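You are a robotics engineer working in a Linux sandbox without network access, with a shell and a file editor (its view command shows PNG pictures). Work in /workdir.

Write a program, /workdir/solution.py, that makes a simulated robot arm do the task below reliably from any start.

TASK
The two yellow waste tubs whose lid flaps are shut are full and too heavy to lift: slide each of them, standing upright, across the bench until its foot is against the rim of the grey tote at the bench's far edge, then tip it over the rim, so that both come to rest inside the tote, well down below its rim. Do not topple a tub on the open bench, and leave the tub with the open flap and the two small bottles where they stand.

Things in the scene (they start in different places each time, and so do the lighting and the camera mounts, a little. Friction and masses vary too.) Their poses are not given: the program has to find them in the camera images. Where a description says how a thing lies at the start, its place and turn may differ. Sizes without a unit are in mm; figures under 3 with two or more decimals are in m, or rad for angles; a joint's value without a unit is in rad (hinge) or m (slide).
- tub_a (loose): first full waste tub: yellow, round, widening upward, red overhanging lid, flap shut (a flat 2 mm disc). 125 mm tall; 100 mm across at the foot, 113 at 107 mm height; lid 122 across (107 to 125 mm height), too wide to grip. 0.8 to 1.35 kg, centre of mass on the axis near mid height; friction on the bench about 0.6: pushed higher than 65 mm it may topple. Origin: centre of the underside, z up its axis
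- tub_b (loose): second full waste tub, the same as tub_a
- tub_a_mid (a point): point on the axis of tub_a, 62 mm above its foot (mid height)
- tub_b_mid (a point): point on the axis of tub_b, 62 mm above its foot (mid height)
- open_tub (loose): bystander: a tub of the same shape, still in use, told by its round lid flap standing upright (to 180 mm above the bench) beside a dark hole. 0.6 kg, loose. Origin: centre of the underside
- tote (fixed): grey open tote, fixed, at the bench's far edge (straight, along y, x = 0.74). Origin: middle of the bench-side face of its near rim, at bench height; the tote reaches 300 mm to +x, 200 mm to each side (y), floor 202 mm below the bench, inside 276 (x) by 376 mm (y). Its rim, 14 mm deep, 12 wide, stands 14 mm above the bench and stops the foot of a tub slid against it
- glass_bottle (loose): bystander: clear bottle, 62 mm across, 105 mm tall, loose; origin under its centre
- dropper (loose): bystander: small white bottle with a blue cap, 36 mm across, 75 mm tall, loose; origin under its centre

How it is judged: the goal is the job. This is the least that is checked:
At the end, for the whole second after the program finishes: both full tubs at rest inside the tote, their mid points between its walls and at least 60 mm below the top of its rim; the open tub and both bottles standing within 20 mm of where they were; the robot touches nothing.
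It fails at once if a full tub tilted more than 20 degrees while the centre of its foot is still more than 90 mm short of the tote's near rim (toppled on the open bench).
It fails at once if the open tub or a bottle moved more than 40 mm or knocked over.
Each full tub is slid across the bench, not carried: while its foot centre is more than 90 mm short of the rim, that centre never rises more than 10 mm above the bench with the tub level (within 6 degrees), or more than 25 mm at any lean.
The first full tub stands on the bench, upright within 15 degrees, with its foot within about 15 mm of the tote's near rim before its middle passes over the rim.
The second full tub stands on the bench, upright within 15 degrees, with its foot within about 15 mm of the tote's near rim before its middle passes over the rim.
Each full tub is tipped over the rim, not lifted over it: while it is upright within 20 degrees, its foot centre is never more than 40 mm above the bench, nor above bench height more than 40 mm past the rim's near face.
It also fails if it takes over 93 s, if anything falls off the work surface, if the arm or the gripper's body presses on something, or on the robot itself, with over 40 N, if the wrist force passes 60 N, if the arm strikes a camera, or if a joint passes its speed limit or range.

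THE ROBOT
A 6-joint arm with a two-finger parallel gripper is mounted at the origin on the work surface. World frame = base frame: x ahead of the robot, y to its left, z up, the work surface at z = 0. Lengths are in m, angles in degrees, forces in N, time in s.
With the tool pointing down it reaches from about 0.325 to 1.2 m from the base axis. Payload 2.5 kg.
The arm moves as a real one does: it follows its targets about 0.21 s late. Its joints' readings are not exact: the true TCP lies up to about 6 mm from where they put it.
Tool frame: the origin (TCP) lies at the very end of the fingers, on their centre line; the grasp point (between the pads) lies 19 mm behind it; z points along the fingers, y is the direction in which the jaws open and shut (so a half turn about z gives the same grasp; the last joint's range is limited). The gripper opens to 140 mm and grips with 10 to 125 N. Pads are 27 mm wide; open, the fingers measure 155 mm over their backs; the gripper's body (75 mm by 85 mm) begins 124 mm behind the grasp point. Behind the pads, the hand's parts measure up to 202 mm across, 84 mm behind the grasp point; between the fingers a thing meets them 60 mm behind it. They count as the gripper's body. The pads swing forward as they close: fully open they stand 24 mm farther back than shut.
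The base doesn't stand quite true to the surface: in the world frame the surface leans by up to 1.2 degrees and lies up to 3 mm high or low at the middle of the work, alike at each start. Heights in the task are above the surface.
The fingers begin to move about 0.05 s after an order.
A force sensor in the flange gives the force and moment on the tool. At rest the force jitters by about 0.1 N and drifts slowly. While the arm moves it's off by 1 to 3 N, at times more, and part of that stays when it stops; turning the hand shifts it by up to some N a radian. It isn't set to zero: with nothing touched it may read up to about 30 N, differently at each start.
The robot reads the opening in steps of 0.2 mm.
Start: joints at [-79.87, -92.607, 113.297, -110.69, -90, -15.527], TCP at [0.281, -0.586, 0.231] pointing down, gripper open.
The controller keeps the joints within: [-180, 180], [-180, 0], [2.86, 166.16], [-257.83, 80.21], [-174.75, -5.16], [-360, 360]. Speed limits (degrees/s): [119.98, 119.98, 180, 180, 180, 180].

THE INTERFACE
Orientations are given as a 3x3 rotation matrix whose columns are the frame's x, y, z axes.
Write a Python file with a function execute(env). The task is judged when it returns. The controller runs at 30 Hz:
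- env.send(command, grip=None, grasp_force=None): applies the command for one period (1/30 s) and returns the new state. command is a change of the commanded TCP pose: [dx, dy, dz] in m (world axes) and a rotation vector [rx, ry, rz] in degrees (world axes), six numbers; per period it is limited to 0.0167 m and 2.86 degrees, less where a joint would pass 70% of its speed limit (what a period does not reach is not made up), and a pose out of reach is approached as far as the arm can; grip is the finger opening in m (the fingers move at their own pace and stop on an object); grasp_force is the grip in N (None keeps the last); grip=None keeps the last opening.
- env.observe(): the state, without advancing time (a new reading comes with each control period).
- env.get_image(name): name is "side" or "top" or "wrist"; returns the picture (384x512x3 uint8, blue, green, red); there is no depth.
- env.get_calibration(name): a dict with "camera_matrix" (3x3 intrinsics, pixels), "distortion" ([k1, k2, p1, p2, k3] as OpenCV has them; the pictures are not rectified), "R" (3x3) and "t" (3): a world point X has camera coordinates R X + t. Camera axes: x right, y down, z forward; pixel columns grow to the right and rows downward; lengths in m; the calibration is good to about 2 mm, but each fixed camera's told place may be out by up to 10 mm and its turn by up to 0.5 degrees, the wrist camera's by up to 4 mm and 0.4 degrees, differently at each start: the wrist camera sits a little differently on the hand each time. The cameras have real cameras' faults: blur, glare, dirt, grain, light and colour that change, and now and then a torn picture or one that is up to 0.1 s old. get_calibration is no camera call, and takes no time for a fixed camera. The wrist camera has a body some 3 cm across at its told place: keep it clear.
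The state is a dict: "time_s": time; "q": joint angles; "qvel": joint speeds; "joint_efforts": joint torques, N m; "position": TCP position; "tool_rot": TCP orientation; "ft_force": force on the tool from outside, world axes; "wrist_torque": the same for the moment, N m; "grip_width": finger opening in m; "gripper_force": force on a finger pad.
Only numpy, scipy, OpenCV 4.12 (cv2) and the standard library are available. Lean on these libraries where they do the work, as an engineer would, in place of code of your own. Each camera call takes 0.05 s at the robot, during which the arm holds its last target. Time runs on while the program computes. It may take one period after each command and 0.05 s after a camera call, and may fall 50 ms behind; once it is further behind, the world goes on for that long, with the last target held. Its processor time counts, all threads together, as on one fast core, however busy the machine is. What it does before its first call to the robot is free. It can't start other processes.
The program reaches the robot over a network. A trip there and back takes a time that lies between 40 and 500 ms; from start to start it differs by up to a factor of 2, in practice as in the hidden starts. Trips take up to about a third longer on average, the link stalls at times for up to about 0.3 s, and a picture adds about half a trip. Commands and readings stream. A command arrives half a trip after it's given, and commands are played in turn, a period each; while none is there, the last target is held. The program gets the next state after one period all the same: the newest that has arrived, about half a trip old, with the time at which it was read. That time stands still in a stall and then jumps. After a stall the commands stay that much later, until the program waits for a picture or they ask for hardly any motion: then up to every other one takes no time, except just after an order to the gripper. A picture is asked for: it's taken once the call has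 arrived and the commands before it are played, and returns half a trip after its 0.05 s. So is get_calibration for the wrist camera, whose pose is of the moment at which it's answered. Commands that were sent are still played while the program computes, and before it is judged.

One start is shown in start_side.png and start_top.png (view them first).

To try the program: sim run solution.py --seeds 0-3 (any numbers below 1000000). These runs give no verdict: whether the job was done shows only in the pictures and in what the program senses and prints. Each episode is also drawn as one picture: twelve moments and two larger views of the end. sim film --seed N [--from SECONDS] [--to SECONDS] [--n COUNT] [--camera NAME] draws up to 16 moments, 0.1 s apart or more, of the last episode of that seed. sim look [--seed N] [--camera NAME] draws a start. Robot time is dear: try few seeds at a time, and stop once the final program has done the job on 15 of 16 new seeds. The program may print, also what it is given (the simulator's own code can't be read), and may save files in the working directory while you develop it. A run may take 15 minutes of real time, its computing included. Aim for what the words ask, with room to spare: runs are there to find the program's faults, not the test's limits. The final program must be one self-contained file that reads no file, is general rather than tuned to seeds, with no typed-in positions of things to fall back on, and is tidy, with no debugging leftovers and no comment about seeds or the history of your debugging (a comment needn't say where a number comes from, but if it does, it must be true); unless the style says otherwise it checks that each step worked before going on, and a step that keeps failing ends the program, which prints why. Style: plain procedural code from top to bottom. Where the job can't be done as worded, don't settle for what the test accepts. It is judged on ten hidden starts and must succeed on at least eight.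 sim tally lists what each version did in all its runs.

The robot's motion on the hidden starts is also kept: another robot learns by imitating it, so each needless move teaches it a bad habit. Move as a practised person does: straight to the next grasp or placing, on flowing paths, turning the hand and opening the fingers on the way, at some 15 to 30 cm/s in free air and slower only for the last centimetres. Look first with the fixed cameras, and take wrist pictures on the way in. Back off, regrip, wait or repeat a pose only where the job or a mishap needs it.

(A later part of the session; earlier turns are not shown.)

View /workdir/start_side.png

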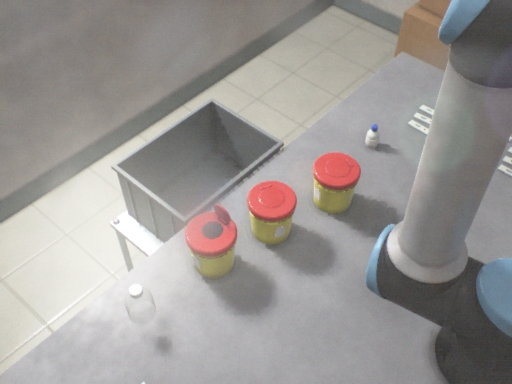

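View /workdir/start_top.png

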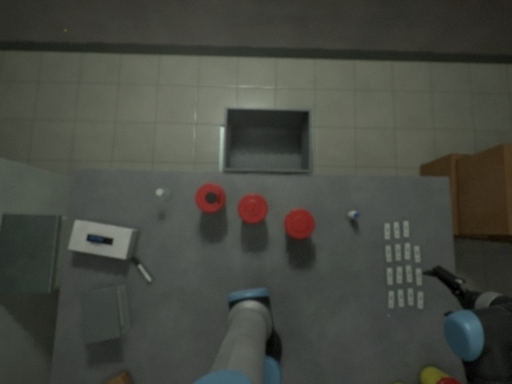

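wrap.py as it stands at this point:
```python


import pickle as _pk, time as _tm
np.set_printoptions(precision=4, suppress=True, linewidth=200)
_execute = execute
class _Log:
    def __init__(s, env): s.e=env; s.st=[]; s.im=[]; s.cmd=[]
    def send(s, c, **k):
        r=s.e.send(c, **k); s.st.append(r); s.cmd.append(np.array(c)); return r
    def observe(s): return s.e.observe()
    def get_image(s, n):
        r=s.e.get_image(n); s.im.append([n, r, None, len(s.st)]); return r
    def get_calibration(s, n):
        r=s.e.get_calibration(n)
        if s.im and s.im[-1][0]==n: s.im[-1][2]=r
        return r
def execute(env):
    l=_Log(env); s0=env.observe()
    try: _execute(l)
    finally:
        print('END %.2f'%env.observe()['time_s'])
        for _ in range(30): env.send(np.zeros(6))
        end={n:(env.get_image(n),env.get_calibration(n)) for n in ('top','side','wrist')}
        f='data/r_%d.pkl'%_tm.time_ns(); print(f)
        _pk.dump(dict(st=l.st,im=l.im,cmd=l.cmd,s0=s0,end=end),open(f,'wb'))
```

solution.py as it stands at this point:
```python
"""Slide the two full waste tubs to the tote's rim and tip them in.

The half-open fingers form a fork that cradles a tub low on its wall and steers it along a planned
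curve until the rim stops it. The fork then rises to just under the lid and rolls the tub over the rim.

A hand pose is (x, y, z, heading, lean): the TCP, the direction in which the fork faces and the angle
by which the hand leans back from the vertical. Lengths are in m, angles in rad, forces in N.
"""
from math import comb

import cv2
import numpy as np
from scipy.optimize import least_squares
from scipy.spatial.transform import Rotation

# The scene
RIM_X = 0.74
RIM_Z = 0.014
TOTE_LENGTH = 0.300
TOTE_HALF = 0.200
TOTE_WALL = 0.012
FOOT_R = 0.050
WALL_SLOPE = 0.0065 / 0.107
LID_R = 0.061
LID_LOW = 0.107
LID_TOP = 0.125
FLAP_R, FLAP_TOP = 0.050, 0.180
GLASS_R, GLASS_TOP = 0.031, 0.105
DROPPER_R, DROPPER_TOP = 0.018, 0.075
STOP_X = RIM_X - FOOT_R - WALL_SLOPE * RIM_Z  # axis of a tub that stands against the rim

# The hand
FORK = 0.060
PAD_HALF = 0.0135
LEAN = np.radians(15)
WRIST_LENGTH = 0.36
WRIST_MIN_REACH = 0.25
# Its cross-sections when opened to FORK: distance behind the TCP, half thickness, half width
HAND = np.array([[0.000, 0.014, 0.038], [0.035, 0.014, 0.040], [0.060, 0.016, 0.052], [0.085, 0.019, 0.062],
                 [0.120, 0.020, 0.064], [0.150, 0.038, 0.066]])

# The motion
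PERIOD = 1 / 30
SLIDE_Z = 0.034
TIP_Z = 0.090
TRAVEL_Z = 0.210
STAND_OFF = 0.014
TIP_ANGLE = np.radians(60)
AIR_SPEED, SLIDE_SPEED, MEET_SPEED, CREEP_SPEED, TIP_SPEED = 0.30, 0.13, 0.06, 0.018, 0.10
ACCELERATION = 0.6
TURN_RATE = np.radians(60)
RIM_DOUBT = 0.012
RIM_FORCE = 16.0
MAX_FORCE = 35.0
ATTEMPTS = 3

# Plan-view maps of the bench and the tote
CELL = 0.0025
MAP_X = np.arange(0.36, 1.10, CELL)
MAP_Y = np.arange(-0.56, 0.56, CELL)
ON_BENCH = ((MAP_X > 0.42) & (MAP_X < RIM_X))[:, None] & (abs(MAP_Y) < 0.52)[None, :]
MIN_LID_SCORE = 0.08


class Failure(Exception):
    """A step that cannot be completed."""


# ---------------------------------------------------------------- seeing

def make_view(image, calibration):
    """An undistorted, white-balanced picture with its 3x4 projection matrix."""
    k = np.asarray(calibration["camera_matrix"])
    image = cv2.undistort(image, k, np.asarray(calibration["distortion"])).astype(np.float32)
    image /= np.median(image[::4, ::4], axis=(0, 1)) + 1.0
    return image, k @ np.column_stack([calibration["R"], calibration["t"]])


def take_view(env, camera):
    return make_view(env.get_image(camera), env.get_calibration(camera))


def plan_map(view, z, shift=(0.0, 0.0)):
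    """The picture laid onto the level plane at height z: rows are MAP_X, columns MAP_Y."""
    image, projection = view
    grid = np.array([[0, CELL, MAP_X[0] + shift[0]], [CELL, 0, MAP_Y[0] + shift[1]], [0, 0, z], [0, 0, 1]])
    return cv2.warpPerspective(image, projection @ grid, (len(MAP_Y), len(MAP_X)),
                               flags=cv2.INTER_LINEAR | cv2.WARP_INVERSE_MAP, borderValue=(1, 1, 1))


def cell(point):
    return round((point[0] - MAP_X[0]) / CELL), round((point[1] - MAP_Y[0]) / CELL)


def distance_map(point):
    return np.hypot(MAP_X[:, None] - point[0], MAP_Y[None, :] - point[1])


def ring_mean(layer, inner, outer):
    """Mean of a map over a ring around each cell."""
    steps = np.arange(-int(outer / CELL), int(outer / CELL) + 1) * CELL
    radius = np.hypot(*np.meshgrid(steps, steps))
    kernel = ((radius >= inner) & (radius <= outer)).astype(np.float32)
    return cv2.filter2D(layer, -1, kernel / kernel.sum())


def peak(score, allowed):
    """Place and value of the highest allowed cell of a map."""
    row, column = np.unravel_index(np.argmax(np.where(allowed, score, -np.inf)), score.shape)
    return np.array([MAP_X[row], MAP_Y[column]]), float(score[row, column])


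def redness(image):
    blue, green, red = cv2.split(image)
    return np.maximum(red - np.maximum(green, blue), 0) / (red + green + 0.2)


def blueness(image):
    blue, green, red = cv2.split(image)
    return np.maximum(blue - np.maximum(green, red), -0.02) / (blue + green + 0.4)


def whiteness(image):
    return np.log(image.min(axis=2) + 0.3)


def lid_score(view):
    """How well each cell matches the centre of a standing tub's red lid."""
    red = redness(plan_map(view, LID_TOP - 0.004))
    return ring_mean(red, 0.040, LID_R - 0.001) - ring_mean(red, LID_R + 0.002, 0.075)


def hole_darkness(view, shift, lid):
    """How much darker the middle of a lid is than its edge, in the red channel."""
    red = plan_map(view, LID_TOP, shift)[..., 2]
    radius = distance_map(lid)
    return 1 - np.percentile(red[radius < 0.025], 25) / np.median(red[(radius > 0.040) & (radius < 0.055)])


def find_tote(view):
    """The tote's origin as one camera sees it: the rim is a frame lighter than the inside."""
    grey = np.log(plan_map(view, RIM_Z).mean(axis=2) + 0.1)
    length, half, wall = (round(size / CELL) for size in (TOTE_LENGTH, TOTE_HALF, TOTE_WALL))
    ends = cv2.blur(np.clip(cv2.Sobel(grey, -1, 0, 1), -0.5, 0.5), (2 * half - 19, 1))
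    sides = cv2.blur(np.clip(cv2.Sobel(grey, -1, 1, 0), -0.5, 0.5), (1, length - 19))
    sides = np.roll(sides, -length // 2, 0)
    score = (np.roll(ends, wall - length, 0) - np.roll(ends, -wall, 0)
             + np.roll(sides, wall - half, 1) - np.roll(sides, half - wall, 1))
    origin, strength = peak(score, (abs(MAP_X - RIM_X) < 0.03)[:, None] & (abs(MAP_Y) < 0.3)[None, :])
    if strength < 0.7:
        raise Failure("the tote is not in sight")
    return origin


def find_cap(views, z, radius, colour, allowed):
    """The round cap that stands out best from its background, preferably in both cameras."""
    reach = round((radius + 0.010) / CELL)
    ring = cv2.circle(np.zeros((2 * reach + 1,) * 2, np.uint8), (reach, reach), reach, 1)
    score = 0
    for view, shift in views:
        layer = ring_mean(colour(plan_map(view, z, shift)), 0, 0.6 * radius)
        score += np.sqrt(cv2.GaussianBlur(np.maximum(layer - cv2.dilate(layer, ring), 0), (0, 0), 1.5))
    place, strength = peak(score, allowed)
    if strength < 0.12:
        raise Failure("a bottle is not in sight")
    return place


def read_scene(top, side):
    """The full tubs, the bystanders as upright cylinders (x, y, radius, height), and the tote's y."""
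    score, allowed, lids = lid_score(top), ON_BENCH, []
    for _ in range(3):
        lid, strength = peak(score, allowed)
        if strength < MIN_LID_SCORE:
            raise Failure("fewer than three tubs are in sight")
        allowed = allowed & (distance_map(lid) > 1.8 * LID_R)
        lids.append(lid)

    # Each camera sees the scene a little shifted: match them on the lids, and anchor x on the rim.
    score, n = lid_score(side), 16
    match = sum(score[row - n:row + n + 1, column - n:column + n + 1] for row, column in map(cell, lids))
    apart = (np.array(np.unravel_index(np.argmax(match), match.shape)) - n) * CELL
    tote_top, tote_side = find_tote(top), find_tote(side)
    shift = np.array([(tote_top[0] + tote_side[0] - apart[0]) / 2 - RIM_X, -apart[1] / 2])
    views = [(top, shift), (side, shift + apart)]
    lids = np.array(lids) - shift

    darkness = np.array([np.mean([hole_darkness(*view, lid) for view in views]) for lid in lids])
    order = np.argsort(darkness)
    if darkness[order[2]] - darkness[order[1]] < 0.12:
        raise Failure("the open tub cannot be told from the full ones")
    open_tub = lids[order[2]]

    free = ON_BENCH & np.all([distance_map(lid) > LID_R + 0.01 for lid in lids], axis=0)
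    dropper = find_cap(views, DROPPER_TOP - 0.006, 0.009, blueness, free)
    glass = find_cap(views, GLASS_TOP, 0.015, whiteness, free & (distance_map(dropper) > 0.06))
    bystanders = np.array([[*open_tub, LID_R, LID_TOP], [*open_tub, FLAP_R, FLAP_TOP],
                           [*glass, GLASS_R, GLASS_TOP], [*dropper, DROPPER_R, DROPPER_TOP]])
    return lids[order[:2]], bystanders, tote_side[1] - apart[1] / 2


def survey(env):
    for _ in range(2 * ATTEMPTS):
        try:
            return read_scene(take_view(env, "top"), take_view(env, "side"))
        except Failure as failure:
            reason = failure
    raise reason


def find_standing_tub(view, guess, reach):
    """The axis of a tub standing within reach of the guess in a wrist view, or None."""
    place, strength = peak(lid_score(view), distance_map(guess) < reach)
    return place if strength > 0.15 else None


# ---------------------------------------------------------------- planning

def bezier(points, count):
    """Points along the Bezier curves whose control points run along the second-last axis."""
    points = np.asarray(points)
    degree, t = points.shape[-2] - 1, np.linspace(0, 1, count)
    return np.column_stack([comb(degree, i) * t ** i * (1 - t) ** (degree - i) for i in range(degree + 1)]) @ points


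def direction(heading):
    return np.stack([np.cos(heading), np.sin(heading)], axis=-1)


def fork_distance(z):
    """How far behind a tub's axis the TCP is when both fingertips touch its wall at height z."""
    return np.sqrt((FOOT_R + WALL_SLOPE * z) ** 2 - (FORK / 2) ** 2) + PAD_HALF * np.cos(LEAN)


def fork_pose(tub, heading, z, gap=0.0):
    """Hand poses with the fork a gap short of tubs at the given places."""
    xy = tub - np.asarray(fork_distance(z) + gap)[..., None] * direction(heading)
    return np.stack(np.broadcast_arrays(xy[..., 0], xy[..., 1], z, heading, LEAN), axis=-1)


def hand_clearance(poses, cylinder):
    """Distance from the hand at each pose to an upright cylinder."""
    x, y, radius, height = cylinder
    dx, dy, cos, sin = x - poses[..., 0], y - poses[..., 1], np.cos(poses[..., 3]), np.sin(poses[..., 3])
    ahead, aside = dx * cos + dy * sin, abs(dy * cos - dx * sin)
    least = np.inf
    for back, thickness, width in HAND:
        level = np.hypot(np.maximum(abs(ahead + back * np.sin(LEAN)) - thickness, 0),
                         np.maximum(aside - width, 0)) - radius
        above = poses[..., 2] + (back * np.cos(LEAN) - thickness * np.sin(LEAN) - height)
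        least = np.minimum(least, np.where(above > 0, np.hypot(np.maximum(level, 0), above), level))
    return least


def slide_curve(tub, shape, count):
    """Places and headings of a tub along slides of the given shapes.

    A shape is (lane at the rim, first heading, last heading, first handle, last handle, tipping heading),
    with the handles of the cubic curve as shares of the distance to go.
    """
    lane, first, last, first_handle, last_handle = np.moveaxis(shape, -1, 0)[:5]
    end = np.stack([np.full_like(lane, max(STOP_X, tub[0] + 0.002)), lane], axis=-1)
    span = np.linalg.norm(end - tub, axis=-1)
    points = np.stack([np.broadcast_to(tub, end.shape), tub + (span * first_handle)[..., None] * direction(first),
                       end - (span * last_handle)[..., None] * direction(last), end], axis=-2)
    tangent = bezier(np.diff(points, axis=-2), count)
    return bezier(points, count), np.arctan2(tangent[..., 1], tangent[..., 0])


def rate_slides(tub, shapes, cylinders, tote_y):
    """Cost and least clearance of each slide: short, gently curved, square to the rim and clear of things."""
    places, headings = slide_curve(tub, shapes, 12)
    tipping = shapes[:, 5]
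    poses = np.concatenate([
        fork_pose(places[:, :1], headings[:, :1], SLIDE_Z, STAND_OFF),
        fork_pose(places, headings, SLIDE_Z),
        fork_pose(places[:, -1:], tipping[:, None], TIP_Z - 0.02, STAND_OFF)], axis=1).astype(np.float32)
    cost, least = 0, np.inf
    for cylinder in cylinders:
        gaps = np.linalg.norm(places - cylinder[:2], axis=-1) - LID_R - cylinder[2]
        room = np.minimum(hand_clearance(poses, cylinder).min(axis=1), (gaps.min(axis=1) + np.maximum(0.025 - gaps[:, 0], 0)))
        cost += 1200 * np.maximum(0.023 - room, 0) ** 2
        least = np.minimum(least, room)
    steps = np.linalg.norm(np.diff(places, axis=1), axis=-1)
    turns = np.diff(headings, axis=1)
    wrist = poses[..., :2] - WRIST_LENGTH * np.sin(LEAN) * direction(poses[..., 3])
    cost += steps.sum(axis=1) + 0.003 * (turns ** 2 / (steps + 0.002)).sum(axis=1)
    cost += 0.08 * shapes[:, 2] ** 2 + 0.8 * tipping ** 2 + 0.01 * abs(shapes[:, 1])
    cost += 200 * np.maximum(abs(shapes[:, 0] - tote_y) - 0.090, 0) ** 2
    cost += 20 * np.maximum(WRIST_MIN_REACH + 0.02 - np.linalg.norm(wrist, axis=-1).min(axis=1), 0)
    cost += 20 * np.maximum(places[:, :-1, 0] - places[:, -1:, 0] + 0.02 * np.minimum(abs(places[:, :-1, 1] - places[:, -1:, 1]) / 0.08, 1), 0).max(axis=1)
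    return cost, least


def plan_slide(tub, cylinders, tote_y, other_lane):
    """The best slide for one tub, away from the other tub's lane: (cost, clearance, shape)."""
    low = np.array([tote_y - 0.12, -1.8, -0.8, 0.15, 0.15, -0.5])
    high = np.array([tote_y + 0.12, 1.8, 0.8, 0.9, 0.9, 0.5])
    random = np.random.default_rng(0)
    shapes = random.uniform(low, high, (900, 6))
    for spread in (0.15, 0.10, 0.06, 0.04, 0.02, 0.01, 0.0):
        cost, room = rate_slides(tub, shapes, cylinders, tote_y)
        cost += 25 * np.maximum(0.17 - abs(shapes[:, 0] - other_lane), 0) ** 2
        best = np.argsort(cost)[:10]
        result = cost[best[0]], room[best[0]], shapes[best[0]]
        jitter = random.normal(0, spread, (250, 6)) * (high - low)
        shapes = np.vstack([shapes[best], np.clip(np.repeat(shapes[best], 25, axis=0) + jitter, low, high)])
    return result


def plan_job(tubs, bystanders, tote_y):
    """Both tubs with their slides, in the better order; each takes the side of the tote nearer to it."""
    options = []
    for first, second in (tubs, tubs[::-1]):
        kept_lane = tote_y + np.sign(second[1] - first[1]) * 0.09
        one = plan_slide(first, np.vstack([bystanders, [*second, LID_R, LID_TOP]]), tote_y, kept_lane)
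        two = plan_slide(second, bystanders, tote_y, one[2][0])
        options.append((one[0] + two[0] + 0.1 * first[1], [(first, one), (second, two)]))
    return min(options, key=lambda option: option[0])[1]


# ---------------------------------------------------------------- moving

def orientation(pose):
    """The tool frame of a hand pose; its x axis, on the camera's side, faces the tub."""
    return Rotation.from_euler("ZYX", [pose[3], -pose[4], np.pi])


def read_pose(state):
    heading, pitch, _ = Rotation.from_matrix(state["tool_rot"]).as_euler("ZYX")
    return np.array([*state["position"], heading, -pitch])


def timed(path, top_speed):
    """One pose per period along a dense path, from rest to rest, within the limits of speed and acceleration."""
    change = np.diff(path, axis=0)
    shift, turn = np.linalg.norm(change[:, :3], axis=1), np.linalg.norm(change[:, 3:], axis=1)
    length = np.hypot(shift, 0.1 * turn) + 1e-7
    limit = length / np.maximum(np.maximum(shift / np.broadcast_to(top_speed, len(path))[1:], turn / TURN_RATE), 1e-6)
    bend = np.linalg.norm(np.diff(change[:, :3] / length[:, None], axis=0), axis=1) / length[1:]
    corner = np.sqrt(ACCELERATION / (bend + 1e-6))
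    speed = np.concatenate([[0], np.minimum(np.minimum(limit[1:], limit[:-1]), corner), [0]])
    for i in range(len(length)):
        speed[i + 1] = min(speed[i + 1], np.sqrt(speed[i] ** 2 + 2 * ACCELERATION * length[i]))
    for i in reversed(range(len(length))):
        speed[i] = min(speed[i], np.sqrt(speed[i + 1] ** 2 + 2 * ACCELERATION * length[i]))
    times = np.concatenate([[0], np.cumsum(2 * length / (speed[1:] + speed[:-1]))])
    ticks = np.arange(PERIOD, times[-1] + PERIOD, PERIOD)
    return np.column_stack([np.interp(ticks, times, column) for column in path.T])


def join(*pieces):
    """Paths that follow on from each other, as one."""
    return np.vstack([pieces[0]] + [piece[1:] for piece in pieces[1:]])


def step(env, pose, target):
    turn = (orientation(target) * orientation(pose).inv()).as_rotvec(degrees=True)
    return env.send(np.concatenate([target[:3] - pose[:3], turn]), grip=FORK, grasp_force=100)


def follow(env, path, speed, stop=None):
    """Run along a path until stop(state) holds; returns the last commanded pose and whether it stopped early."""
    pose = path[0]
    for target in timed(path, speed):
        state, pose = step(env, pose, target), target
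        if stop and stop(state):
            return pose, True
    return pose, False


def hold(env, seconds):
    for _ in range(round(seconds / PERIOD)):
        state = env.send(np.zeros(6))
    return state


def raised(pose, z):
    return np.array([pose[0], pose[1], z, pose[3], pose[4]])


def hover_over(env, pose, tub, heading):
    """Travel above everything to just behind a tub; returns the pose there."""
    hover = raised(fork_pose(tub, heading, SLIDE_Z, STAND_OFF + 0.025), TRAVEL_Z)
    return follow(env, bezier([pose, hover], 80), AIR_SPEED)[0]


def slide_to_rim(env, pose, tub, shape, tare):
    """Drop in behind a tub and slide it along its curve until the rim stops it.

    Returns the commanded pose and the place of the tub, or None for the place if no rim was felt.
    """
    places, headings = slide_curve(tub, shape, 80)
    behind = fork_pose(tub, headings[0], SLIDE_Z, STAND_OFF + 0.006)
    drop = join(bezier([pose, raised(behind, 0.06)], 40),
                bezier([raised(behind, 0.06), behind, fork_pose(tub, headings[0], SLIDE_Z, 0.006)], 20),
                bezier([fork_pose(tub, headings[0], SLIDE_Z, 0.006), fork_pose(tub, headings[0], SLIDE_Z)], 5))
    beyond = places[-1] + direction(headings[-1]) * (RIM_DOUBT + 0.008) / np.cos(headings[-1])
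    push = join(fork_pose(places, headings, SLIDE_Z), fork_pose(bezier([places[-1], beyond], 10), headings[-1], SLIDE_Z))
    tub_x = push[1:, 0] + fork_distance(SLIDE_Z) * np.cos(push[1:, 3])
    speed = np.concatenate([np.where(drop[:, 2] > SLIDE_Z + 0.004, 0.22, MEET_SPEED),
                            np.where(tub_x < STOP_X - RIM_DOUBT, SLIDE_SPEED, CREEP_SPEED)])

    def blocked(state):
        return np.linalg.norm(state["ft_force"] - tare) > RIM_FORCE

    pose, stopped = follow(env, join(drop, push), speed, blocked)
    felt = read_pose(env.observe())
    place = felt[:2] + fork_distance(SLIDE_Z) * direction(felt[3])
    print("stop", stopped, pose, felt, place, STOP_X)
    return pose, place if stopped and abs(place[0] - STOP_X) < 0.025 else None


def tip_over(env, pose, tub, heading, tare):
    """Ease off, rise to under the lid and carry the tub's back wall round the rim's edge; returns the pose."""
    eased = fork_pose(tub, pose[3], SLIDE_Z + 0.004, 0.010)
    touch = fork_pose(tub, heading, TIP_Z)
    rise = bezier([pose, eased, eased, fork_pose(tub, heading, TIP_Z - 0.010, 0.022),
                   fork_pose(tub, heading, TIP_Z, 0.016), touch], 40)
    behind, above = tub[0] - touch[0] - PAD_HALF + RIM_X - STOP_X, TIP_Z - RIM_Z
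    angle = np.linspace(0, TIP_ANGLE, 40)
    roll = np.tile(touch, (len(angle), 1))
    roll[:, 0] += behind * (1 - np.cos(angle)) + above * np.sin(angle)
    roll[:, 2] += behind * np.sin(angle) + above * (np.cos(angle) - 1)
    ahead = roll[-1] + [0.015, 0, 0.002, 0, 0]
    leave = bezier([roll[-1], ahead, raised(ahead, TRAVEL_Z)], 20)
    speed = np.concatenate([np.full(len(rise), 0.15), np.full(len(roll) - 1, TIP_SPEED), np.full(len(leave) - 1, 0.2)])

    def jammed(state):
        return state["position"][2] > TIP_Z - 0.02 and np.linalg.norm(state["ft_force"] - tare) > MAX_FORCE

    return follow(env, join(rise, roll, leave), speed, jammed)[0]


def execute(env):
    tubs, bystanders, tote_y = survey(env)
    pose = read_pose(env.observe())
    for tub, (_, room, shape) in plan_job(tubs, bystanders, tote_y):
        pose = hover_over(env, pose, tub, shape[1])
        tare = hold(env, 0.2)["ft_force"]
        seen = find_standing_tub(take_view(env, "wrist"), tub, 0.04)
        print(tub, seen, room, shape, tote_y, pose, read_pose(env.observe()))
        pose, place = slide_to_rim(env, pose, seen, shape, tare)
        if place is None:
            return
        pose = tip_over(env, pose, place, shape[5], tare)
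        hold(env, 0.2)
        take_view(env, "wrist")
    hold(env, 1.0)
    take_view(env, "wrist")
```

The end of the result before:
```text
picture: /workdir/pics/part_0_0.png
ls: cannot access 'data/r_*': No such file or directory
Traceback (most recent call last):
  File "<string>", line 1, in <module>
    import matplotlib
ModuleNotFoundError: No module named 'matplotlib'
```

```bash
cd /workdir; python - <<'E'
s=open('solution.py').read()
a=s.index("    beyond = places[-1]"); b=s.index("def tip_over")
s=s[:a]+'''    short = places[:, 0] < STOP_X - RIM_DOUBT
    push = fork_pose(places, headings, SLIDE_Z)[:max(short.sum(), 1)]
    speed = np.concatenate([np.where(drop[:, 2] > SLIDE_Z + 0.004, 0.22, MEET_SPEED), np.full(len(push) - 1, SLIDE_SPEED)])

    def blocked(state):
        return np.linalg.norm(state["ft_force"] - tare) > RIM_FORCE

    pose, stopped = follow(env, join(drop, push), speed, blocked)
    forward = direction(pose[3])
    state = env.observe()
    while not stopped and pose[0] + fork_distance(SLIDE_Z) * forward[0] < STOP_X + 0.02:
        lead = (pose[:2] - state["position"][:2]) @ forward
        target = pose + np.array([*forward, 0, 0, 0]) * np.clip(MAX_LEAD - lead, 0, CREEP_SPEED * PERIOD)
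        state, pose = step(env, pose, target), target
        stopped = blocked(state)
    felt = read_pose(env.observe())
    place = felt[:2] + fork_distance(SLIDE_Z) * direction(felt[3])
    print("stop", stopped, state["time_s"], pose, felt, place, STOP_X)
    return pose, place if stopped and abs(place[0] - STOP_X) < 0.025 else None


'''+s[b:]
s=s.replace("RIM_DOUBT = 0.012","RIM_DOUBT = 0.007\nMAX_LEAD = 0.003").replace("0.06, 0.018, 0.10","0.06, 0.010, 0.10").replace("RIM_FORCE = 16.0","RIM_FORCE = 15.0")
open('solution.py','w').write(s)
w=open('wrap.py').read()
w=w[:w.index("    finally:")]+'''    finally:
        f='data/r_%d.pkl'%_tm.time_ns(); print(f)
        d=dict(st=l.st,im=l.im,cmd=l.cmd,s0=s0); _pk.dump(d,open(f,'wb'))
'''
open('wrap.py','w').write(w)
E
cat > tr.py <<'E'
import pickle,sys,glob,numpy as np
np.set_printoptions(precision=1,suppress=True,linewidth=200)
f=sys.argv[1]
d=pickle.load(open(f,'rb')); t0,t1=map(float,sys.argv[2:4]); k=int(sys.argv[4]) if len(sys.argv)>4 else 1
c=d['s0']['position']+np.cumsum(np.array(d['cmd'])[:,:3],0)
n=[m[3] for m in d['im'] if m[0]=='wrist'][0]; tare=d['st'][n-1]['ft_force']
for i,s in enumerate(d['st']):
    if t0<=s['time_s']<=t1 and i%k==0: print('%.2f'%s['time_s'],c[i]*1000,s['position']*1000,s['ft_force']-tare,'%.1f'%(s['grip_width']*1000))
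E
cat solution.py wrap.py > dev.py; sim run dev.py --seeds 0-0
```

```text
seed 0: ran (22.96 s, 0.23 s of it while the program computed)
  peaks (forces smoothed over 0.04 s; joint_speed as a share of its limit): {'wrist_N': 35.53, 'joint_speed': 0.36}
  printed:
    [ 0.5962 -0.21  ] [ 0.595 -0.215] 0.022746194549881932 [-0.1179  0.7853  0.3998  0.3864  0.3118  0.0068] -0.025000000000011617 [ 0.5294 -0.2769  0.21    0.7853  0.2618] [ 0.5288 -0.2777  0.21    0.7804  0.2611]
    stop True 7.425 [ 0.6447 -0.1416  0.034   0.4968  0.2618] [ 0.642  -0.1426  0.0333  0.496   0.2596] [ 0.6909 -0.1161] 0.6891495327102803
    [ 0.5137 -0.015 ] [ 0.5075 -0.02  ] 0.03079562470288037 [ 0.0426  0.2835  0.1646  0.3232  0.3393 -0.0016] -0.025000000000011617 [ 0.4229 -0.0415  0.21    0.2835  0.2618] [ 0.4237 -0.0417  0.21    0.2827  0.2618]
    stop True 17.3333 [0.6384 0.0328 0.034  0.1924 0.2618] [0.6356 0.0324 0.0333 0.1921 0.2598] [0.6901 0.043 ] 0.6891495327102803
    data/r_1799221332580327307.pkl
seed 0 drawn, picture: /workdir/pics/film_38_0.png
1 run
```

```bash
cd /workdir; f=$(ls data/r_*|tail -1); python tr.py $f 3.5 6.8 3; python tr.py $f 6.8 10.5; echo; python tr.py $f 16.8 20
```

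View /workdir/pics/film_38_0.png

```text
3.58 [ 534.4 -273.4  148. ] [ 531.  -276.2  192.9] [-1.3 -0.9  0.7] 60.0
3.69 [ 536.2 -272.2  126.1] [ 532.5 -275.5  176.3] [-1.7 -1.3  0.2] 60.0
3.79 [ 537.9 -270.9  104.2] [ 534.1 -274.4  156.9] [-1.4 -1.5  0.3] 60.0
3.88 [ 539.7 -269.7   82.4] [ 535.6 -273.4  137.8] [-0.2 -1.2 -0.1] 60.0
3.98 [ 541.2 -268.7   64. ] [ 537.4 -272.2  116.3] [-2.  -0.4  0.9] 60.0
4.08 [ 542.1 -267.9   49.5] [ 539.  -271.1   96.7] [-0.9 -1.3  0.1] 60.0
4.17 [ 544.3 -265.7   39.8] [ 540.4 -269.9   77.2] [-1.3 -1.5 -0.6] 60.0
4.28 [ 547.3 -262.7   35.5] [ 541.7 -268.5   59.6] [-1.6 -0.9 -1.3] 60.0
4.38 [ 551.4 -258.6   34. ] [ 543.5 -266.6   47.7] [-2.6 -0.9 -1.2] 60.0
4.49 [ 555.6 -254.4   34. ] [ 546.3 -263.6   40. ] [-1.3 -0.9 -0.6] 60.0
4.59 [ 562.6 -249.8   34. ] [ 549.8 -260.1   36.4] [-1.5 -1.  -0.9] 60.0
4.68 [ 572.7 -242.2   34. ] [ 553.6 -256.6   35. ] [-2.4 -1.8  0.1] 60.0
4.79 [ 582.3 -233.5   34. ] [ 560.4 -251.8   34.4] [-4.5 -5.3  0.2] 60.0
4.88 [ 591.1 -223.9   34. ] [ 568.  -246.    34.3] [-3.9 -4.9  1.6] 60.0
4.98 [ 599.1 -213.7   34. ] [ 577.  -238.3   34.2] [-3.  -5.4  1.3] 60.0
5.08 [ 606.2 -202.9   34. ] [ 585.9 -229.4   34.2] [-3.6 -4.7 -0. ] 60.0
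5.18 [ 612.6 -191.6   34. ] [ 594.2 -219.7   34.1] [-4.  -6.2 -0. ] 60.0
5.29 [ 618.3 -180.    34. ] [ 602.4 -208.4   34. ] [-2.8 -4.9 -0.3] 60.0
5.39 [ 623.6 -168.2   34. ] [ 609.2 -197.3   34. ] [-3.2 -4.  -1.3] 60.0
5.48 [ 628.4 -157.5   34. ] [ 614.7 -186.9   33.8] [-3.5 -4.3 -1.4] 60.0
5.59 [ 631.6 -150.7   34. ] [ 620.7 -174.3   33.7] [-4.8 -2.  -1. ] 60.0
5.68 [ 632.9 -148.2   34. ] [ 625.1 -164.5   33.6] [-3.2 -1.3 -1.4] 60.0
5.79 [ 633.1 -147.8   34. ] [ 629.1 -155.9   33.6] [-2.6 -0.7 -2. ] 60.0
5.89 [ 633.1 -147.8   34. ] [ 631.1 -151.2   33.6] [-3.  -0.8 -2.4] 60.0
5.98 [ 633.6 -147.6   34. ] [ 632.  -149.2   33.6] [-3.5  0.5 -2.3] 60.0
6.08 [ 634.5 -147.1   34. ] [ 632.4 -148.3   33.6] [-3.7  0.6 -3.3] 60.0
6.18 [ 635.3 -146.6   34. ] [ 632.9 -147.7   33.6] [-3.8  0.2 -3.3] 60.0
6.28 [ 636.1 -146.2   34. ] [ 633.6 -147.2   33.6] [-4.2  0.  -3.8] 60.0
6.38 [ 636.9 -145.8   34. ] [ 634.4 -146.8   33.6] [-3.6  0.  -3.2] 60.0
6.48 [ 637.6 -145.4   34. ] [ 635.2 -146.4   33.6] [-4.1 -0.1 -2.8] 60.0
6.58 [ 638.5 -144.9   34. ] [ 636.  -145.9   33.6] [-4.   0.  -2.9] 60.0
6.69 [ 639.3 -144.5   34. ] [ 636.8 -145.5   33.6] [-3.7  0.3 -3.1] 60.0
6.78 [ 640.1 -144.    34. ] [ 637.6 -145.1   33.6] [-4.6  0.1 -3.2] 60.0
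6.83 [ 640.3 -143.9   34. ] [ 637.9 -144.9   33.6] [-4.1  0.2 -3.3] 60.0
6.85 [ 640.6 -143.7   34. ] [ 638.1 -144.8   33.6] [-3.9  0.1 -3.4] 60.0
6.88 [ 640.9 -143.6   34. ] [ 638.4 -144.7   33.6] [-4.2  0.5 -3.2] 60.0
6.92 [ 641.1 -143.5   34. ] [ 638.6 -144.5   33.6] [-4.5  0.2 -2.9] 60.0
6.95 [ 641.4 -143.3   34. ] [ 638.9 -144.4   33.6] [-4.5  0.1 -2.7] 60.0
6.98 [ 641.7 -143.2   34. ] [ 639.2 -144.2   33.6] [-4.5  0.2 -3.1] 60.0
7.03 [ 641.9 -143.    34. ] [ 639.5 -144.    33.6] [-4.1 -0.4 -3.8] 60.0
7.05 [ 642.2 -142.9   34. ] [ 639.7 -143.9   33.6] [-4.3 -0.6 -3.3] 60.0
7.08 [ 642.5 -142.7   34. ] [ 640.  -143.8   33.6] [-4.  -0.1 -3.5] 60.0
7.12 [ 642.7 -142.6   34. ] [ 640.2 -143.7   33.6] [-4.3  0.2 -3.1] 60.0
7.15 [ 643.  -142.5   34. ] [ 640.5 -143.5   33.6] [-4.4  0.  -3. ] 60.0
7.19 [ 643.3 -142.3   34. ] [ 640.8 -143.3   33.6] [-3.8  0.3 -3. ] 60.0
7.21 [ 643.6 -142.2   34. ] [ 640.9 -143.2   33.6] [-4.1  0.3 -3.3] 60.0
7.25 [ 643.7 -142.1   34. ] [ 641.3 -143.1   33.6] [-5.3 -0.6 -4.1] 60.0
7.28 [ 644.  -141.9   34. ] [ 641.4 -142.9   33.5] [-6.6 -1.1 -2.9] 60.0
7.32 [ 644.2 -141.8   34. ] [ 641.6 -142.8   33.4] [-9.  -2.5 -2. ] 60.0
7.35 [ 644.4 -141.7   34. ] [ 641.7 -142.7   33.4] [-11.3  -3.1  -0.3] 60.0
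7.38 [ 644.5 -141.6   34. ] [ 641.9 -142.7   33.3] [-14.   -4.5   1.1] 60.0
7.42 [ 644.7 -141.6   34. ] [ 642.  -142.6   33.3] [-17.9  -5.3   3. ] 60.0
7.45 [ 644.  -141.9   34.2] [ 642.1 -142.5   33.2] [-19.6  -6.4   4.7] 60.0
7.49 [ 643.4 -142.2   34.4] [ 642.3 -142.4   33.2] [-21.5  -6.3   6. ] 60.0
7.52 [ 642.1 -142.8   34.9] [ 642.4 -142.4   33.2] [-23.8  -7.3   7.7] 60.0
7.55 [ 640.1 -143.6   35.8] [ 642.4 -142.4   33.2] [-25.8  -7.4   9.4] 60.0
7.58 [ 638.  -144.    37.1] [ 642.4 -142.3   33.2] [-25.   -7.3   8.6] 60.0
7.62 [ 636.  -143.9   38.7] [ 642.3 -142.4   33.2] [-21.5  -6.4   5.3] 60.0
7.65 [ 634.  -143.2   40.9] [ 642.1 -142.5   33.4] [-14.9  -4.1  -0.2] 60.0
7.69 [ 632.1 -142.    43.4] [ 641.5 -142.5   33.8] [-4.9  0.3 -5.9] 60.0
7.72 [ 630.2 -140.4   46.4] [ 641.1 -142.6   34.2] [-2.3  0.9 -4.6] 60.0
7.76 [ 628.3 -138.5   49.8] [ 640.2 -142.9   35.5] [-0.4  1.4 -0.5] 60.0
7.78 [ 626.6 -136.5   53.2] [ 639.7 -143.    36.1] [-0.5  1.5 -0.8] 60.0
7.82 [ 625.  -134.4   56.6] [ 638.  -143.    37.8] [-0.5  0.3 -0.8] 60.0
7.85 [ 623.6 -132.3   60.1] [ 636.4 -142.5   39.4] [-0.1  0.8 -0.7] 60.0
7.88 [ 622.3 -130.1   63.6] [ 634.8 -141.8   41.5] [-1.3  1.  -0.3] 60.0
7.92 [ 621.1 -128.    67.2] [ 633.1 -140.9   43.8] [-1.1  2.7 -0.7] 60.0
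7.95 [ 620.2 -125.8   70.9] [ 631.4 -139.7   46.4] [-1.8  1.6 -0.1] 60.0
7.98 [ 619.5 -123.7   74.6] [ 629.7 -138.3   49.2] [-1.7  1.3 -0.6] 60.0
8.03 [ 619.2 -121.8   78.1] [ 627.8 -136.2   52.9] [-1.2  2.2 -1.5] 60.0
8.05 [ 619.4 -120.2   81.1] [ 626.6 -134.9   55.2] [-1.1  2.8 -1.4] 60.0
8.08 [ 620.  -118.9   83.7] [ 625.2 -133.    58.5] [-0.8  3.2 -0.4] 60.0
8.12 [ 621.  -118.    85.9] [ 624.1 -131.1   61.9] [-1.6  2.5 -0.1] 60.0
8.15 [ 622.4 -117.3   87.5] [ 623.  -129.1   65.2] [-1.8  2.3 -0.6] 60.0
8.18 [ 624.3 -116.8   88.8] [ 622.1 -127.2   68.6] [-1.   3.6 -0.1] 60.0
8.22 [ 626.9 -116.6   89.6] [ 621.4 -125.    72.6] [-1.7  4.1  0.7] 60.0
8.26 [ 629.4 -116.5   89.9] [ 621.2 -123.3   75.6] [ 0.   4.  -0.3] 60.0
8.28 [ 631.3 -116.5   90.1] [ 621.3 -122.2   77.6] [-0.6  4.5 -0.2] 60.0
8.32 [ 632.7 -116.5   91.8] [ 621.8 -121.    80.2] [-0.9  4.1  0.3] 60.0
8.35 [ 634.3 -116.5   93.8] [ 622.7 -119.9   82.3] [-1.3  3.4  0.2] 60.0
8.38 [ 636.4 -116.5   96.1] [ 623.9 -119.1   84.2] [-1.5  4.8  0.5] 60.0
8.42 [ 638.6 -116.5   98.6] [ 625.3 -118.5   85.7] [-0.9  4.2  0.1] 60.0
8.45 [ 641.  -116.5  101. ] [ 626.8 -117.9   87.1] [-2.4  4.  -2.3] 60.0
8.48 [ 643.3 -116.5  103.3] [ 628.  -117.5   88.2] [-2.9  3.5 -3.5] 60.0
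8.52 [ 645.8 -116.5  105.6] [ 629.5 -117.1   89.5] [-4.   3.5 -4. ] 60.0
8.56 [ 648.3 -116.5  107.8] [ 631.6 -116.8   91.6] [-3.5  3.8 -3.7] 60.0
8.58 [ 650.9 -116.5  109.9] [ 633.  -116.7   93. ] [-2.8  3.9 -5.1] 60.0
8.62 [ 653.5 -116.5  112. ] [ 635.6 -116.6   95.4] [-2.8  2.9 -5.2] 60.0
8.66 [ 656.2 -116.5  113.9] [ 637.7 -116.5   97.5] [-2.7  3.  -5.1] 60.0
8.68 [ 658.9 -116.5  115.9] [ 639.3 -116.5   99.1] [-2.4  3.7 -5.3] 60.0
8.72 [ 661.7 -116.5  117.7] [ 641.6 -116.5  101.2] [-1.6  3.6 -3.9] 60.0
8.76 [ 664.5 -116.5  119.5] [ 644.6 -116.5  103.9] [-0.8  4.3 -4.6] 60.0
8.78 [ 667.4 -116.5  121.1] [ 645.8 -116.4  105. ] [-0.8  3.9 -4.3] 60.0
8.82 [ 670.3 -116.5  122.8] [ 649.  -116.4  107.6] [-2.6  4.9 -4.9] 60.0
8.85 [ 673.2 -116.5  124.3] [ 651.5 -116.5  109.6] [-2.4  4.4 -4.3] 60.0
8.88 [ 676.3 -116.5  125.7] [ 654.2 -116.5  111.6] [-2.1  4.3 -4.5] 60.0
8.92 [ 679.3 -116.5  127.1] [ 656.8 -116.5  113.6] [-2.3  3.7 -3.1] 60.0
8.95 [ 682.4 -116.5  128.4] [ 659.6 -116.5  115.5] [-3.4  3.  -3.8] 60.0
8.98 [ 685.5 -116.5  129.6] [ 662.4 -116.5  117.3] [-2.2  3.6 -2.8] 60.0
9.02 [ 688.6 -116.5  130.7] [ 665.2 -116.5  119. ] [-2.5  3.8 -3.6] 60.0
9.06 [ 691.8 -116.5  131.7] [ 668.8 -116.5  121.1] [-2.8  3.8 -3.1] 60.0
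9.08 [ 695.  -116.5  132.7] [ 671.  -116.5  122.3] [-2.7  3.6 -2.7] 60.0
9.11 [ 698.2 -116.5  133.5] [ 673.3 -116.5  123.4] [-2.   3.6 -3.4] 60.0
9.15 [ 701.5 -116.5  134.3] [ 677.  -116.5  125.2] [-0.9  4.5 -2.5] 60.0
9.19 [ 704.7 -116.5  135. ] [ 680.8 -116.5  126.9] [-1.2  2.4 -2.3] 60.0
9.22 [ 708.  -116.5  135.6] [ 683.2 -116.5  127.9] [-2.   3.3 -2.9] 60.0
9.25 [ 711.3 -116.5  136.1] [ 686.3 -116.5  129.1] [-1.1  3.9 -2. ] 60.0
9.28 [ 714.6 -116.5  136.5] [ 689.4 -116.6  130.2] [-0.8  3.7 -1.9] 60.0
9.32 [ 717.9 -116.5  136.8] [ 692.6 -116.5  131.2] [-1.   4.5 -2. ] 60.0
9.35 [ 721.2 -116.5  137. ] [ 695.8 -116.6  132.2] [ 0.2  4.  -2.5] 60.0
9.38 [ 724.6 -116.5  137.2] [ 699.1 -116.6  133. ] [-0.8  4.  -2.1] 60.0
9.43 [ 727.9 -116.5  137.2] [ 703.2 -116.6  134. ] [-1.3  3.9 -0.7] 60.0
9.45 [ 731.2 -116.5  137.2] [ 705.6 -116.6  134.5] [-0.5  4.  -0.7] 60.0
9.45 [ 734.6 -116.5  137.1] [ 705.6 -116.6  134.5] [-0.5  4.  -0.7] 60.0
9.45 [ 737.9 -116.5  136.9] [ 705.6 -116.6  134.5] [-0.5  4.  -0.7] 60.0
9.55 [ 741.  -116.5  136.6] [ 715.6 -116.6  136.1] [-0.5  4.3 -0.4] 60.0
9.58 [ 743.5 -116.5  136.3] [ 718.8 -116.6  136.4] [0.2 4.2 0.2] 60.0
9.62 [ 745.6 -116.5  136.1] [ 722.4 -116.7  136.8] [1.1 4.5 0.3] 60.0
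9.64 [ 747.5 -116.5  136.7] [ 723.8 -116.6  136.9] [0.7 2.9 0.2] 60.0
9.69 [ 749.5 -116.5  138. ] [ 727.8 -116.6  137. ] [ 0.2  3.9 -0.6] 60.0
9.72 [ 751.4 -116.5  140.3] [ 729.8 -116.6  136.9] [-0.6  4.  -0.9] 60.0
9.75 [ 753.2 -116.5  143.5] [ 732.6 -116.6  136.9] [-0.3  3.4 -0.4] 60.0
9.78 [ 754.7 -116.5  147.5] [ 735.3 -116.6  136.8] [-0.2  3.7 -0.4] 60.0
9.82 [ 756.1 -116.5  152.4] [ 737.8 -116.6  136.7] [ 0.7  4.5 -0.4] 60.0
9.86 [ 757.3 -116.5  157.9] [ 740.8 -116.6  136.8] [-0.8  4.4 -0.7] 60.0
9.89 [ 758.2 -116.5  164.1] [ 743.  -116.5  137.4] [-1.1  3.5 -0.6] 60.0
9.93 [ 759.  -116.5  170.7] [ 745.2 -116.5  138.3] [ 0.2  4.1 -0.9] 60.0
9.94 [ 759.5 -116.5  177.3] [ 746.2 -116.5  139. ] [-0.   4.4 -1.7] 60.0
9.98 [ 759.9 -116.5  183.5] [ 748.6 -116.5  141.5] [-0.4  4.3 -2.1] 60.0
10.02 [ 760.2 -116.5  189.2] [ 750.4 -116.5  144.2] [-0.9  4.8 -2.2] 60.0
10.05 [ 760.3 -116.5  194. ] [ 752.1 -116.5  147.5] [ 0.1  5.5 -1.6] 60.0
10.08 [ 760.4 -116.5  198.1] [ 753.6 -116.5  151.6] [ 0.4  5.3 -1.3] 60.0
10.12 [ 760.5 -116.5  201.9] [ 754.9 -116.5  156.2] [ 1.7  4.3 -2.5] 60.0
10.15 [ 760.5 -116.5  203.9] [ 756.1 -116.6  161.4] [ 0.6  5.  -1.1] 60.0
10.18 [ 760.5 -116.5  205.4] [ 757.2 -116.6  166.8] [-0.   4.8 -0.7] 60.0
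10.22 [ 760.5 -116.5  207. ] [ 758.1 -116.6  172.2] [-0.3  4.  -0.7] 60.0
10.25 [ 760.6 -116.5  208.6] [ 758.8 -116.7  177.6] [-0.8  4.4  0. ] 60.0
10.28 [ 760.6 -116.5  210. ] [ 759.3 -116.7  182.7] [ 0.2  4.  -0.1] 60.0
10.32 [ 760.6 -116.5  210. ] [ 759.8 -116.7  187.4] [-0.1  3.5  0.4] 60.0
10.35 [ 760.6 -116.5  210. ] [ 760.1 -116.7  191.5] [-0.1  3.3 -0. ] 60.0
10.38 [ 760.6 -116.5  210. ] [ 760.3 -116.7  195.1] [-0.3  4.4 -0.4] 60.0
10.42 [ 760.6 -116.5  210. ] [ 760.4 -116.7  198.2] [-0.   4.3  0.5] 60.0
10.45 [ 760.6 -116.5  210. ] [ 760.5 -116.7  200.9] [-0.1  5.3 -0.5] 60.0
10.49 [ 760.6 -116.5  210. ] [ 760.6 -116.6  203.6] [-0.1  4.1 -0.1] 60.0

16.82 [634.8  32.1  34. ] [632.2  31.7  33.7] [-2.9  2.8 -1.7] 60.0
16.86 [635.1  32.2  34. ] [632.4  31.7  33.7] [-3.   2.8 -1.4] 60.0
16.89 [635.4  32.2  34. ] [632.7  31.8  33.7] [-2.5  2.2 -1.4] 60.0
16.93 [635.7  32.3  34. ] [633.   31.9  33.7] [-2.5  2.2 -1.6] 60.0
16.96 [635.9  32.3  34. ] [633.3  31.9  33.7] [-3.2  1.9 -1.8] 60.0
16.99 [636.2  32.4  34. ] [633.5  32.   33.7] [-2.9  1.8 -1.4] 60.0
17.02 [636.5  32.4  34. ] [633.8  32.   33.7] [-3.2  2.2 -1. ] 60.0
17.06 [636.7  32.5  34. ] [634.   32.1  33.7] [-2.9  2.7 -0.8] 60.0
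17.09 [637.   32.5  34. ] [634.3  32.1  33.7] [-3.   2.6 -0.5] 60.0
17.12 [637.2  32.6  34. ] [634.5  32.2  33.7] [-3.2  2.5 -0.6] 60.0
17.17 [637.5  32.6  34. ] [634.8  32.2  33.6] [-5.3  2.1 -0.5] 60.0
17.19 [637.8  32.7  34. ] [635.   32.3  33.6] [-6.4  2.   0.1] 60.0
17.23 [637.9  32.7  34. ] [635.1  32.3  33.5] [-8.7  1.2  1.5] 60.0
17.26 [638.1  32.7  34. ] [635.3  32.3  33.5] [-11.2   0.9   3.3] 60.0
17.29 [638.2  32.8  34. ] [635.4  32.4  33.4] [-13.9  -0.1   5.4] 60.0
17.33 [638.4  32.8  34. ] [635.6  32.4  33.3] [-18.   -0.4   8.5] 60.0
17.35 [637.7  32.7  34.2] [635.6  32.4  33.3] [-19.6  -0.8  10. ] 60.0
17.39 [637.   32.5  34.4] [635.8  32.4  33.2] [-22.2  -2.3  12.3] 60.0
17.43 [635.5  32.3  34.9] [635.9  32.4  33.2] [-26.2  -2.4  15.3] 60.0
17.46 [633.4  32.   35.8] [636.   32.4  33.1] [-29.7  -2.9  18.1] 60.0
17.50 [631.   31.8  37.2] [636.1  32.5  33.1] [-31.9  -3.6  19.8] 60.0
17.52 [628.7  31.9  39.3] [636.1  32.5  33.1] [-31.   -3.2  18.8] 60.0
17.57 [626.6  32.4  42.1] [635.9  32.4  33.2] [-23.9  -2.2  11.1] 60.0
17.58 [624.6  33.2  45.7] [635.8  32.4  33.3] [-19.2  -1.8   7. ] 60.0
17.62 [622.7  34.2  49.9] [635.4  32.4  33.6] [-9.3  0.6 -2.3] 60.0
17.67 [621.   35.3  54.5] [634.4  32.4  34.5] [-1.9  2.5 -2.2] 60.0
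17.69 [619.6  36.5  59.2] [633.7  32.3  35.4] [-0.7  3.6 -0.9] 60.0
17.73 [618.5  37.6  63.9] [632.2  32.3  37.1] [-0.9  3.3 -1.3] 60.0
17.75 [617.7  38.8  68.7] [631.4  32.4  38. ] [-0.8  3.4 -1.2] 60.0
17.78 [617.2  39.9  73.4] [629.7  32.6  40. ] [-0.5  3.  -0.5] 60.0
17.82 [617.3  40.9  77.6] [627.5  33.1  43.2] [-0.2  3.  -0.9] 60.0
17.86 [617.8  41.7  81.2] [625.9  33.7  46.3] [-0.2  3.5 -1.9] 60.0
17.89 [618.8  42.2  84. ] [624.3  34.5  49.8] [ 0.5  4.6 -1.3] 60.0
17.93 [620.2  42.6  86.2] [622.8  35.3  53.6] [-0.4  3.7 -0.3] 60.0
17.97 [622.   42.9  87.9] [621.3  36.5  58.6] [-0.4  4.3  0.1] 60.0
17.99 [624.3  43.   89.1] [620.6  37.2  61.7] [-1.   5.  -0.4] 60.0
18.02 [627.   43.1  89.7] [620.   38.1  65.8] [-0.6  3.7 -0.4] 60.0
18.06 [629.3  43.1  90. ] [619.6  39.   69.7] [-1.2  4.5 -0.3] 60.0
18.09 [631.   43.1  90.7] [619.6  39.8  73.4] [-1.5  3.7  0.7] 60.0
18.12 [632.4  43.1  92.4] [620.   40.5  76.7] [-0.7  4.7 -0.4] 60.0
18.16 [634.2  43.1  94.6] [620.8  41.1  79.5] [-1.   4.4 -0.7] 60.0
18.19 [636.4  43.1  97. ] [621.9  41.6  82. ] [-1.8  3.  -0.2] 60.0
18.23 [638.7  43.1  99.4] [623.3  42.   84. ] [-0.8  3.2 -0.1] 60.0
18.26 [641.   43.1 101.8] [624.9  42.3  85.7] [-0.4  4.  -0.1] 60.0
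18.29 [643.4  43.1 104.1] [626.4  42.5  87.2] [-1.   3.7 -3. ] 60.0
18.33 [645.9  43.1 106.4] [628.1  42.7  88.8] [-1.8  3.2 -3.6] 60.0
18.37 [648.4  43.1 108.5] [629.7  42.9  90.4] [-2.6  3.5 -2.8] 60.0
18.38 [651.   43.1 110.6] [630.2  42.9  90.8] [-2.   4.7 -2.8] 60.0
18.38 [653.6  43.1 112.7] [630.2  42.9  90.8] [-2.   4.7 -2.8] 60.0
18.38 [656.3  43.1 114.6] [630.2  42.9  90.8] [-2.   4.7 -2.8] 60.0
18.49 [659.1  43.1 116.5] [637.2  43.1  97.8] [-1.7  4.4 -3.4] 60.0
18.52 [661.9  43.1 118.3] [639.4  43.1  99.9] [-1.3  3.9 -2.4] 60.0
18.56 [664.7  43.1 120.1] [641.4  43.1 101.8] [-2.2  4.  -2.3] 60.0
18.60 [667.6  43.1 121.7] [643.6  43.1 103.9] [-2.2  4.2 -3.6] 60.0
18.63 [670.6  43.1 123.3] [645.3  43.1 105.4] [-2.   4.7 -4.3] 60.0
18.65 [673.5  43.1 124.8] [646.2  43.1 106.2] [-2.2  4.8 -3.9] 60.0
18.69 [676.5  43.1 126.2] [648.7  43.2 108.2] [-2.1  4.1 -3.5] 60.0
18.73 [679.6  43.1 127.6] [650.8  43.2 109.9] [-2.3  4.3 -3.8] 60.0
18.76 [682.7  43.1 128.8] [653.2  43.2 111.7] [-1.5  4.4 -2.6] 60.0
18.80 [685.8  43.1 130. ] [656.3  43.1 113.9] [-1.9  4.6 -2.8] 60.0
18.82 [689.   43.1 131.1] [658.2  43.1 115.2] [-1.9  5.1 -3. ] 60.0
18.86 [692.1  43.1 132.1] [660.9  43.1 117. ] [-1.1  4.5 -2.7] 60.0
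18.89 [695.3  43.1 133. ] [663.6  43.1 118.6] [-0.4  3.8 -2.2] 60.0
18.93 [698.6  43.1 133.8] [666.4  43.1 120.3] [-0.7  4.  -2.5] 60.0
18.96 [701.8  43.1 134.5] [669.3  43.1 121.9] [-0.7  3.8 -2.3] 60.0
18.99 [705.1  43.1 135.2] [672.2  43.1 123.4] [-1.4  3.6 -3. ] 60.0
19.02 [708.4  43.1 135.8] [675.2  43.1 124.8] [-0.7  3.8 -2.2] 60.0
19.06 [711.7  43.1 136.2] [678.2  43.1 126.2] [-1.   3.6 -2.1] 60.0
19.09 [715.   43.1 136.6] [681.3  43.1 127.5] [-1.   3.7 -2.4] 60.0
19.12 [718.3  43.1 136.9] [684.4  43.1 128.7] [-1.6  3.5 -1.4] 60.0
19.16 [721.6  43.1 137.1] [687.5  43.1 129.9] [-1.7  4.2 -1.3] 60.0
19.19 [725.   43.1 137.2] [690.7  43.1 130.8] [-2.1  4.5 -1.5] 60.0
19.23 [728.3  43.1 137.2] [693.9  43.1 131.8] [-0.7  4.4 -0.7] 60.0
19.26 [731.6  43.1 137.2] [697.1  43.1 132.8] [-1.2  4.  -1.5] 60.0
19.30 [735.   43.1 137. ] [701.2  43.1 133.8] [-1.9  4.  -1.1] 60.0
19.32 [738.3  43.1 136.8] [703.6  43.1 134.3] [-0.8  3.5 -1.1] 60.0
19.36 [741.3  43.1 136.5] [706.9  43.1 134.9] [-1.4  2.9 -2.2] 60.0
19.40 [743.5  43.1 136.2] [711.1  43.1 135.6] [-0.4  3.6 -1. ] 60.0
19.43 [745.5  43.1 136.2] [713.5  43.1 136. ] [ 0.1  4.5 -0.4] 60.0
19.46 [747.4  43.1 137. ] [716.9  43.1 136.3] [-0.3  4.7  0.2] 60.0
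19.49 [749.4  43.1 138.7] [720.2  43.1 136.6] [ 0.3  4.1 -0.4] 60.0
19.52 [751.3  43.1 141.4] [723.5  43.1 136.8] [ 0.   3.9 -0.2] 60.0
19.56 [753.   43.1 144.8] [726.8  43.  136.9] [ 1.   4.5 -0.1] 60.0
19.59 [754.5  43.1 149.2] [730.1  43.  136.9] [ 0.   5.1 -0.6] 60.0
19.63 [755.8  43.1 154.2] [733.8  43.1 136.8] [-0.2  5.2 -0. ] 60.0
19.66 [756.8  43.1 160. ] [735.9  43.  136.8] [-0.7  5.4 -0.3] 60.0
19.70 [757.7  43.1 166.4] [739.1  43.1 136.9] [ 0.2  3.7 -1.2] 60.0
19.73 [758.4  43.1 173. ] [741.   43.1 137.2] [-0.1  4.5 -0.6] 60.0
19.76 [758.9  43.1 179.5] [743.3  43.1 137.9] [-0.1  4.  -1.4] 60.0
19.79 [759.2  43.1 185.5] [745.4  43.1 139.2] [-0.5  4.3 -1.5] 60.0
19.82 [759.5  43.1 190.9] [747.4  43.1 141.1] [-0.3  3.9 -2.1] 60.0
19.85 [759.6  43.1 195.7] [748.8  43.1 143. ] [-0.4  3.8 -2. ] 60.0
19.89 [759.7  43.1 199.4] [751.   43.1 147. ] [-0.2  4.1 -1.3] 60.0
19.93 [759.7  43.1 202.9] [752.5  43.1 151. ] [-0.1  4.  -0.9] 60.0
19.97 [759.8  43.1 204.4] [754.3  43.1 156.8] [ 0.2  3.8 -0.7] 60.0
20.00 [759.8  43.1 206. ] [755.5  43.1 161.9] [ 0.4  5.  -1.5] 60.0
```

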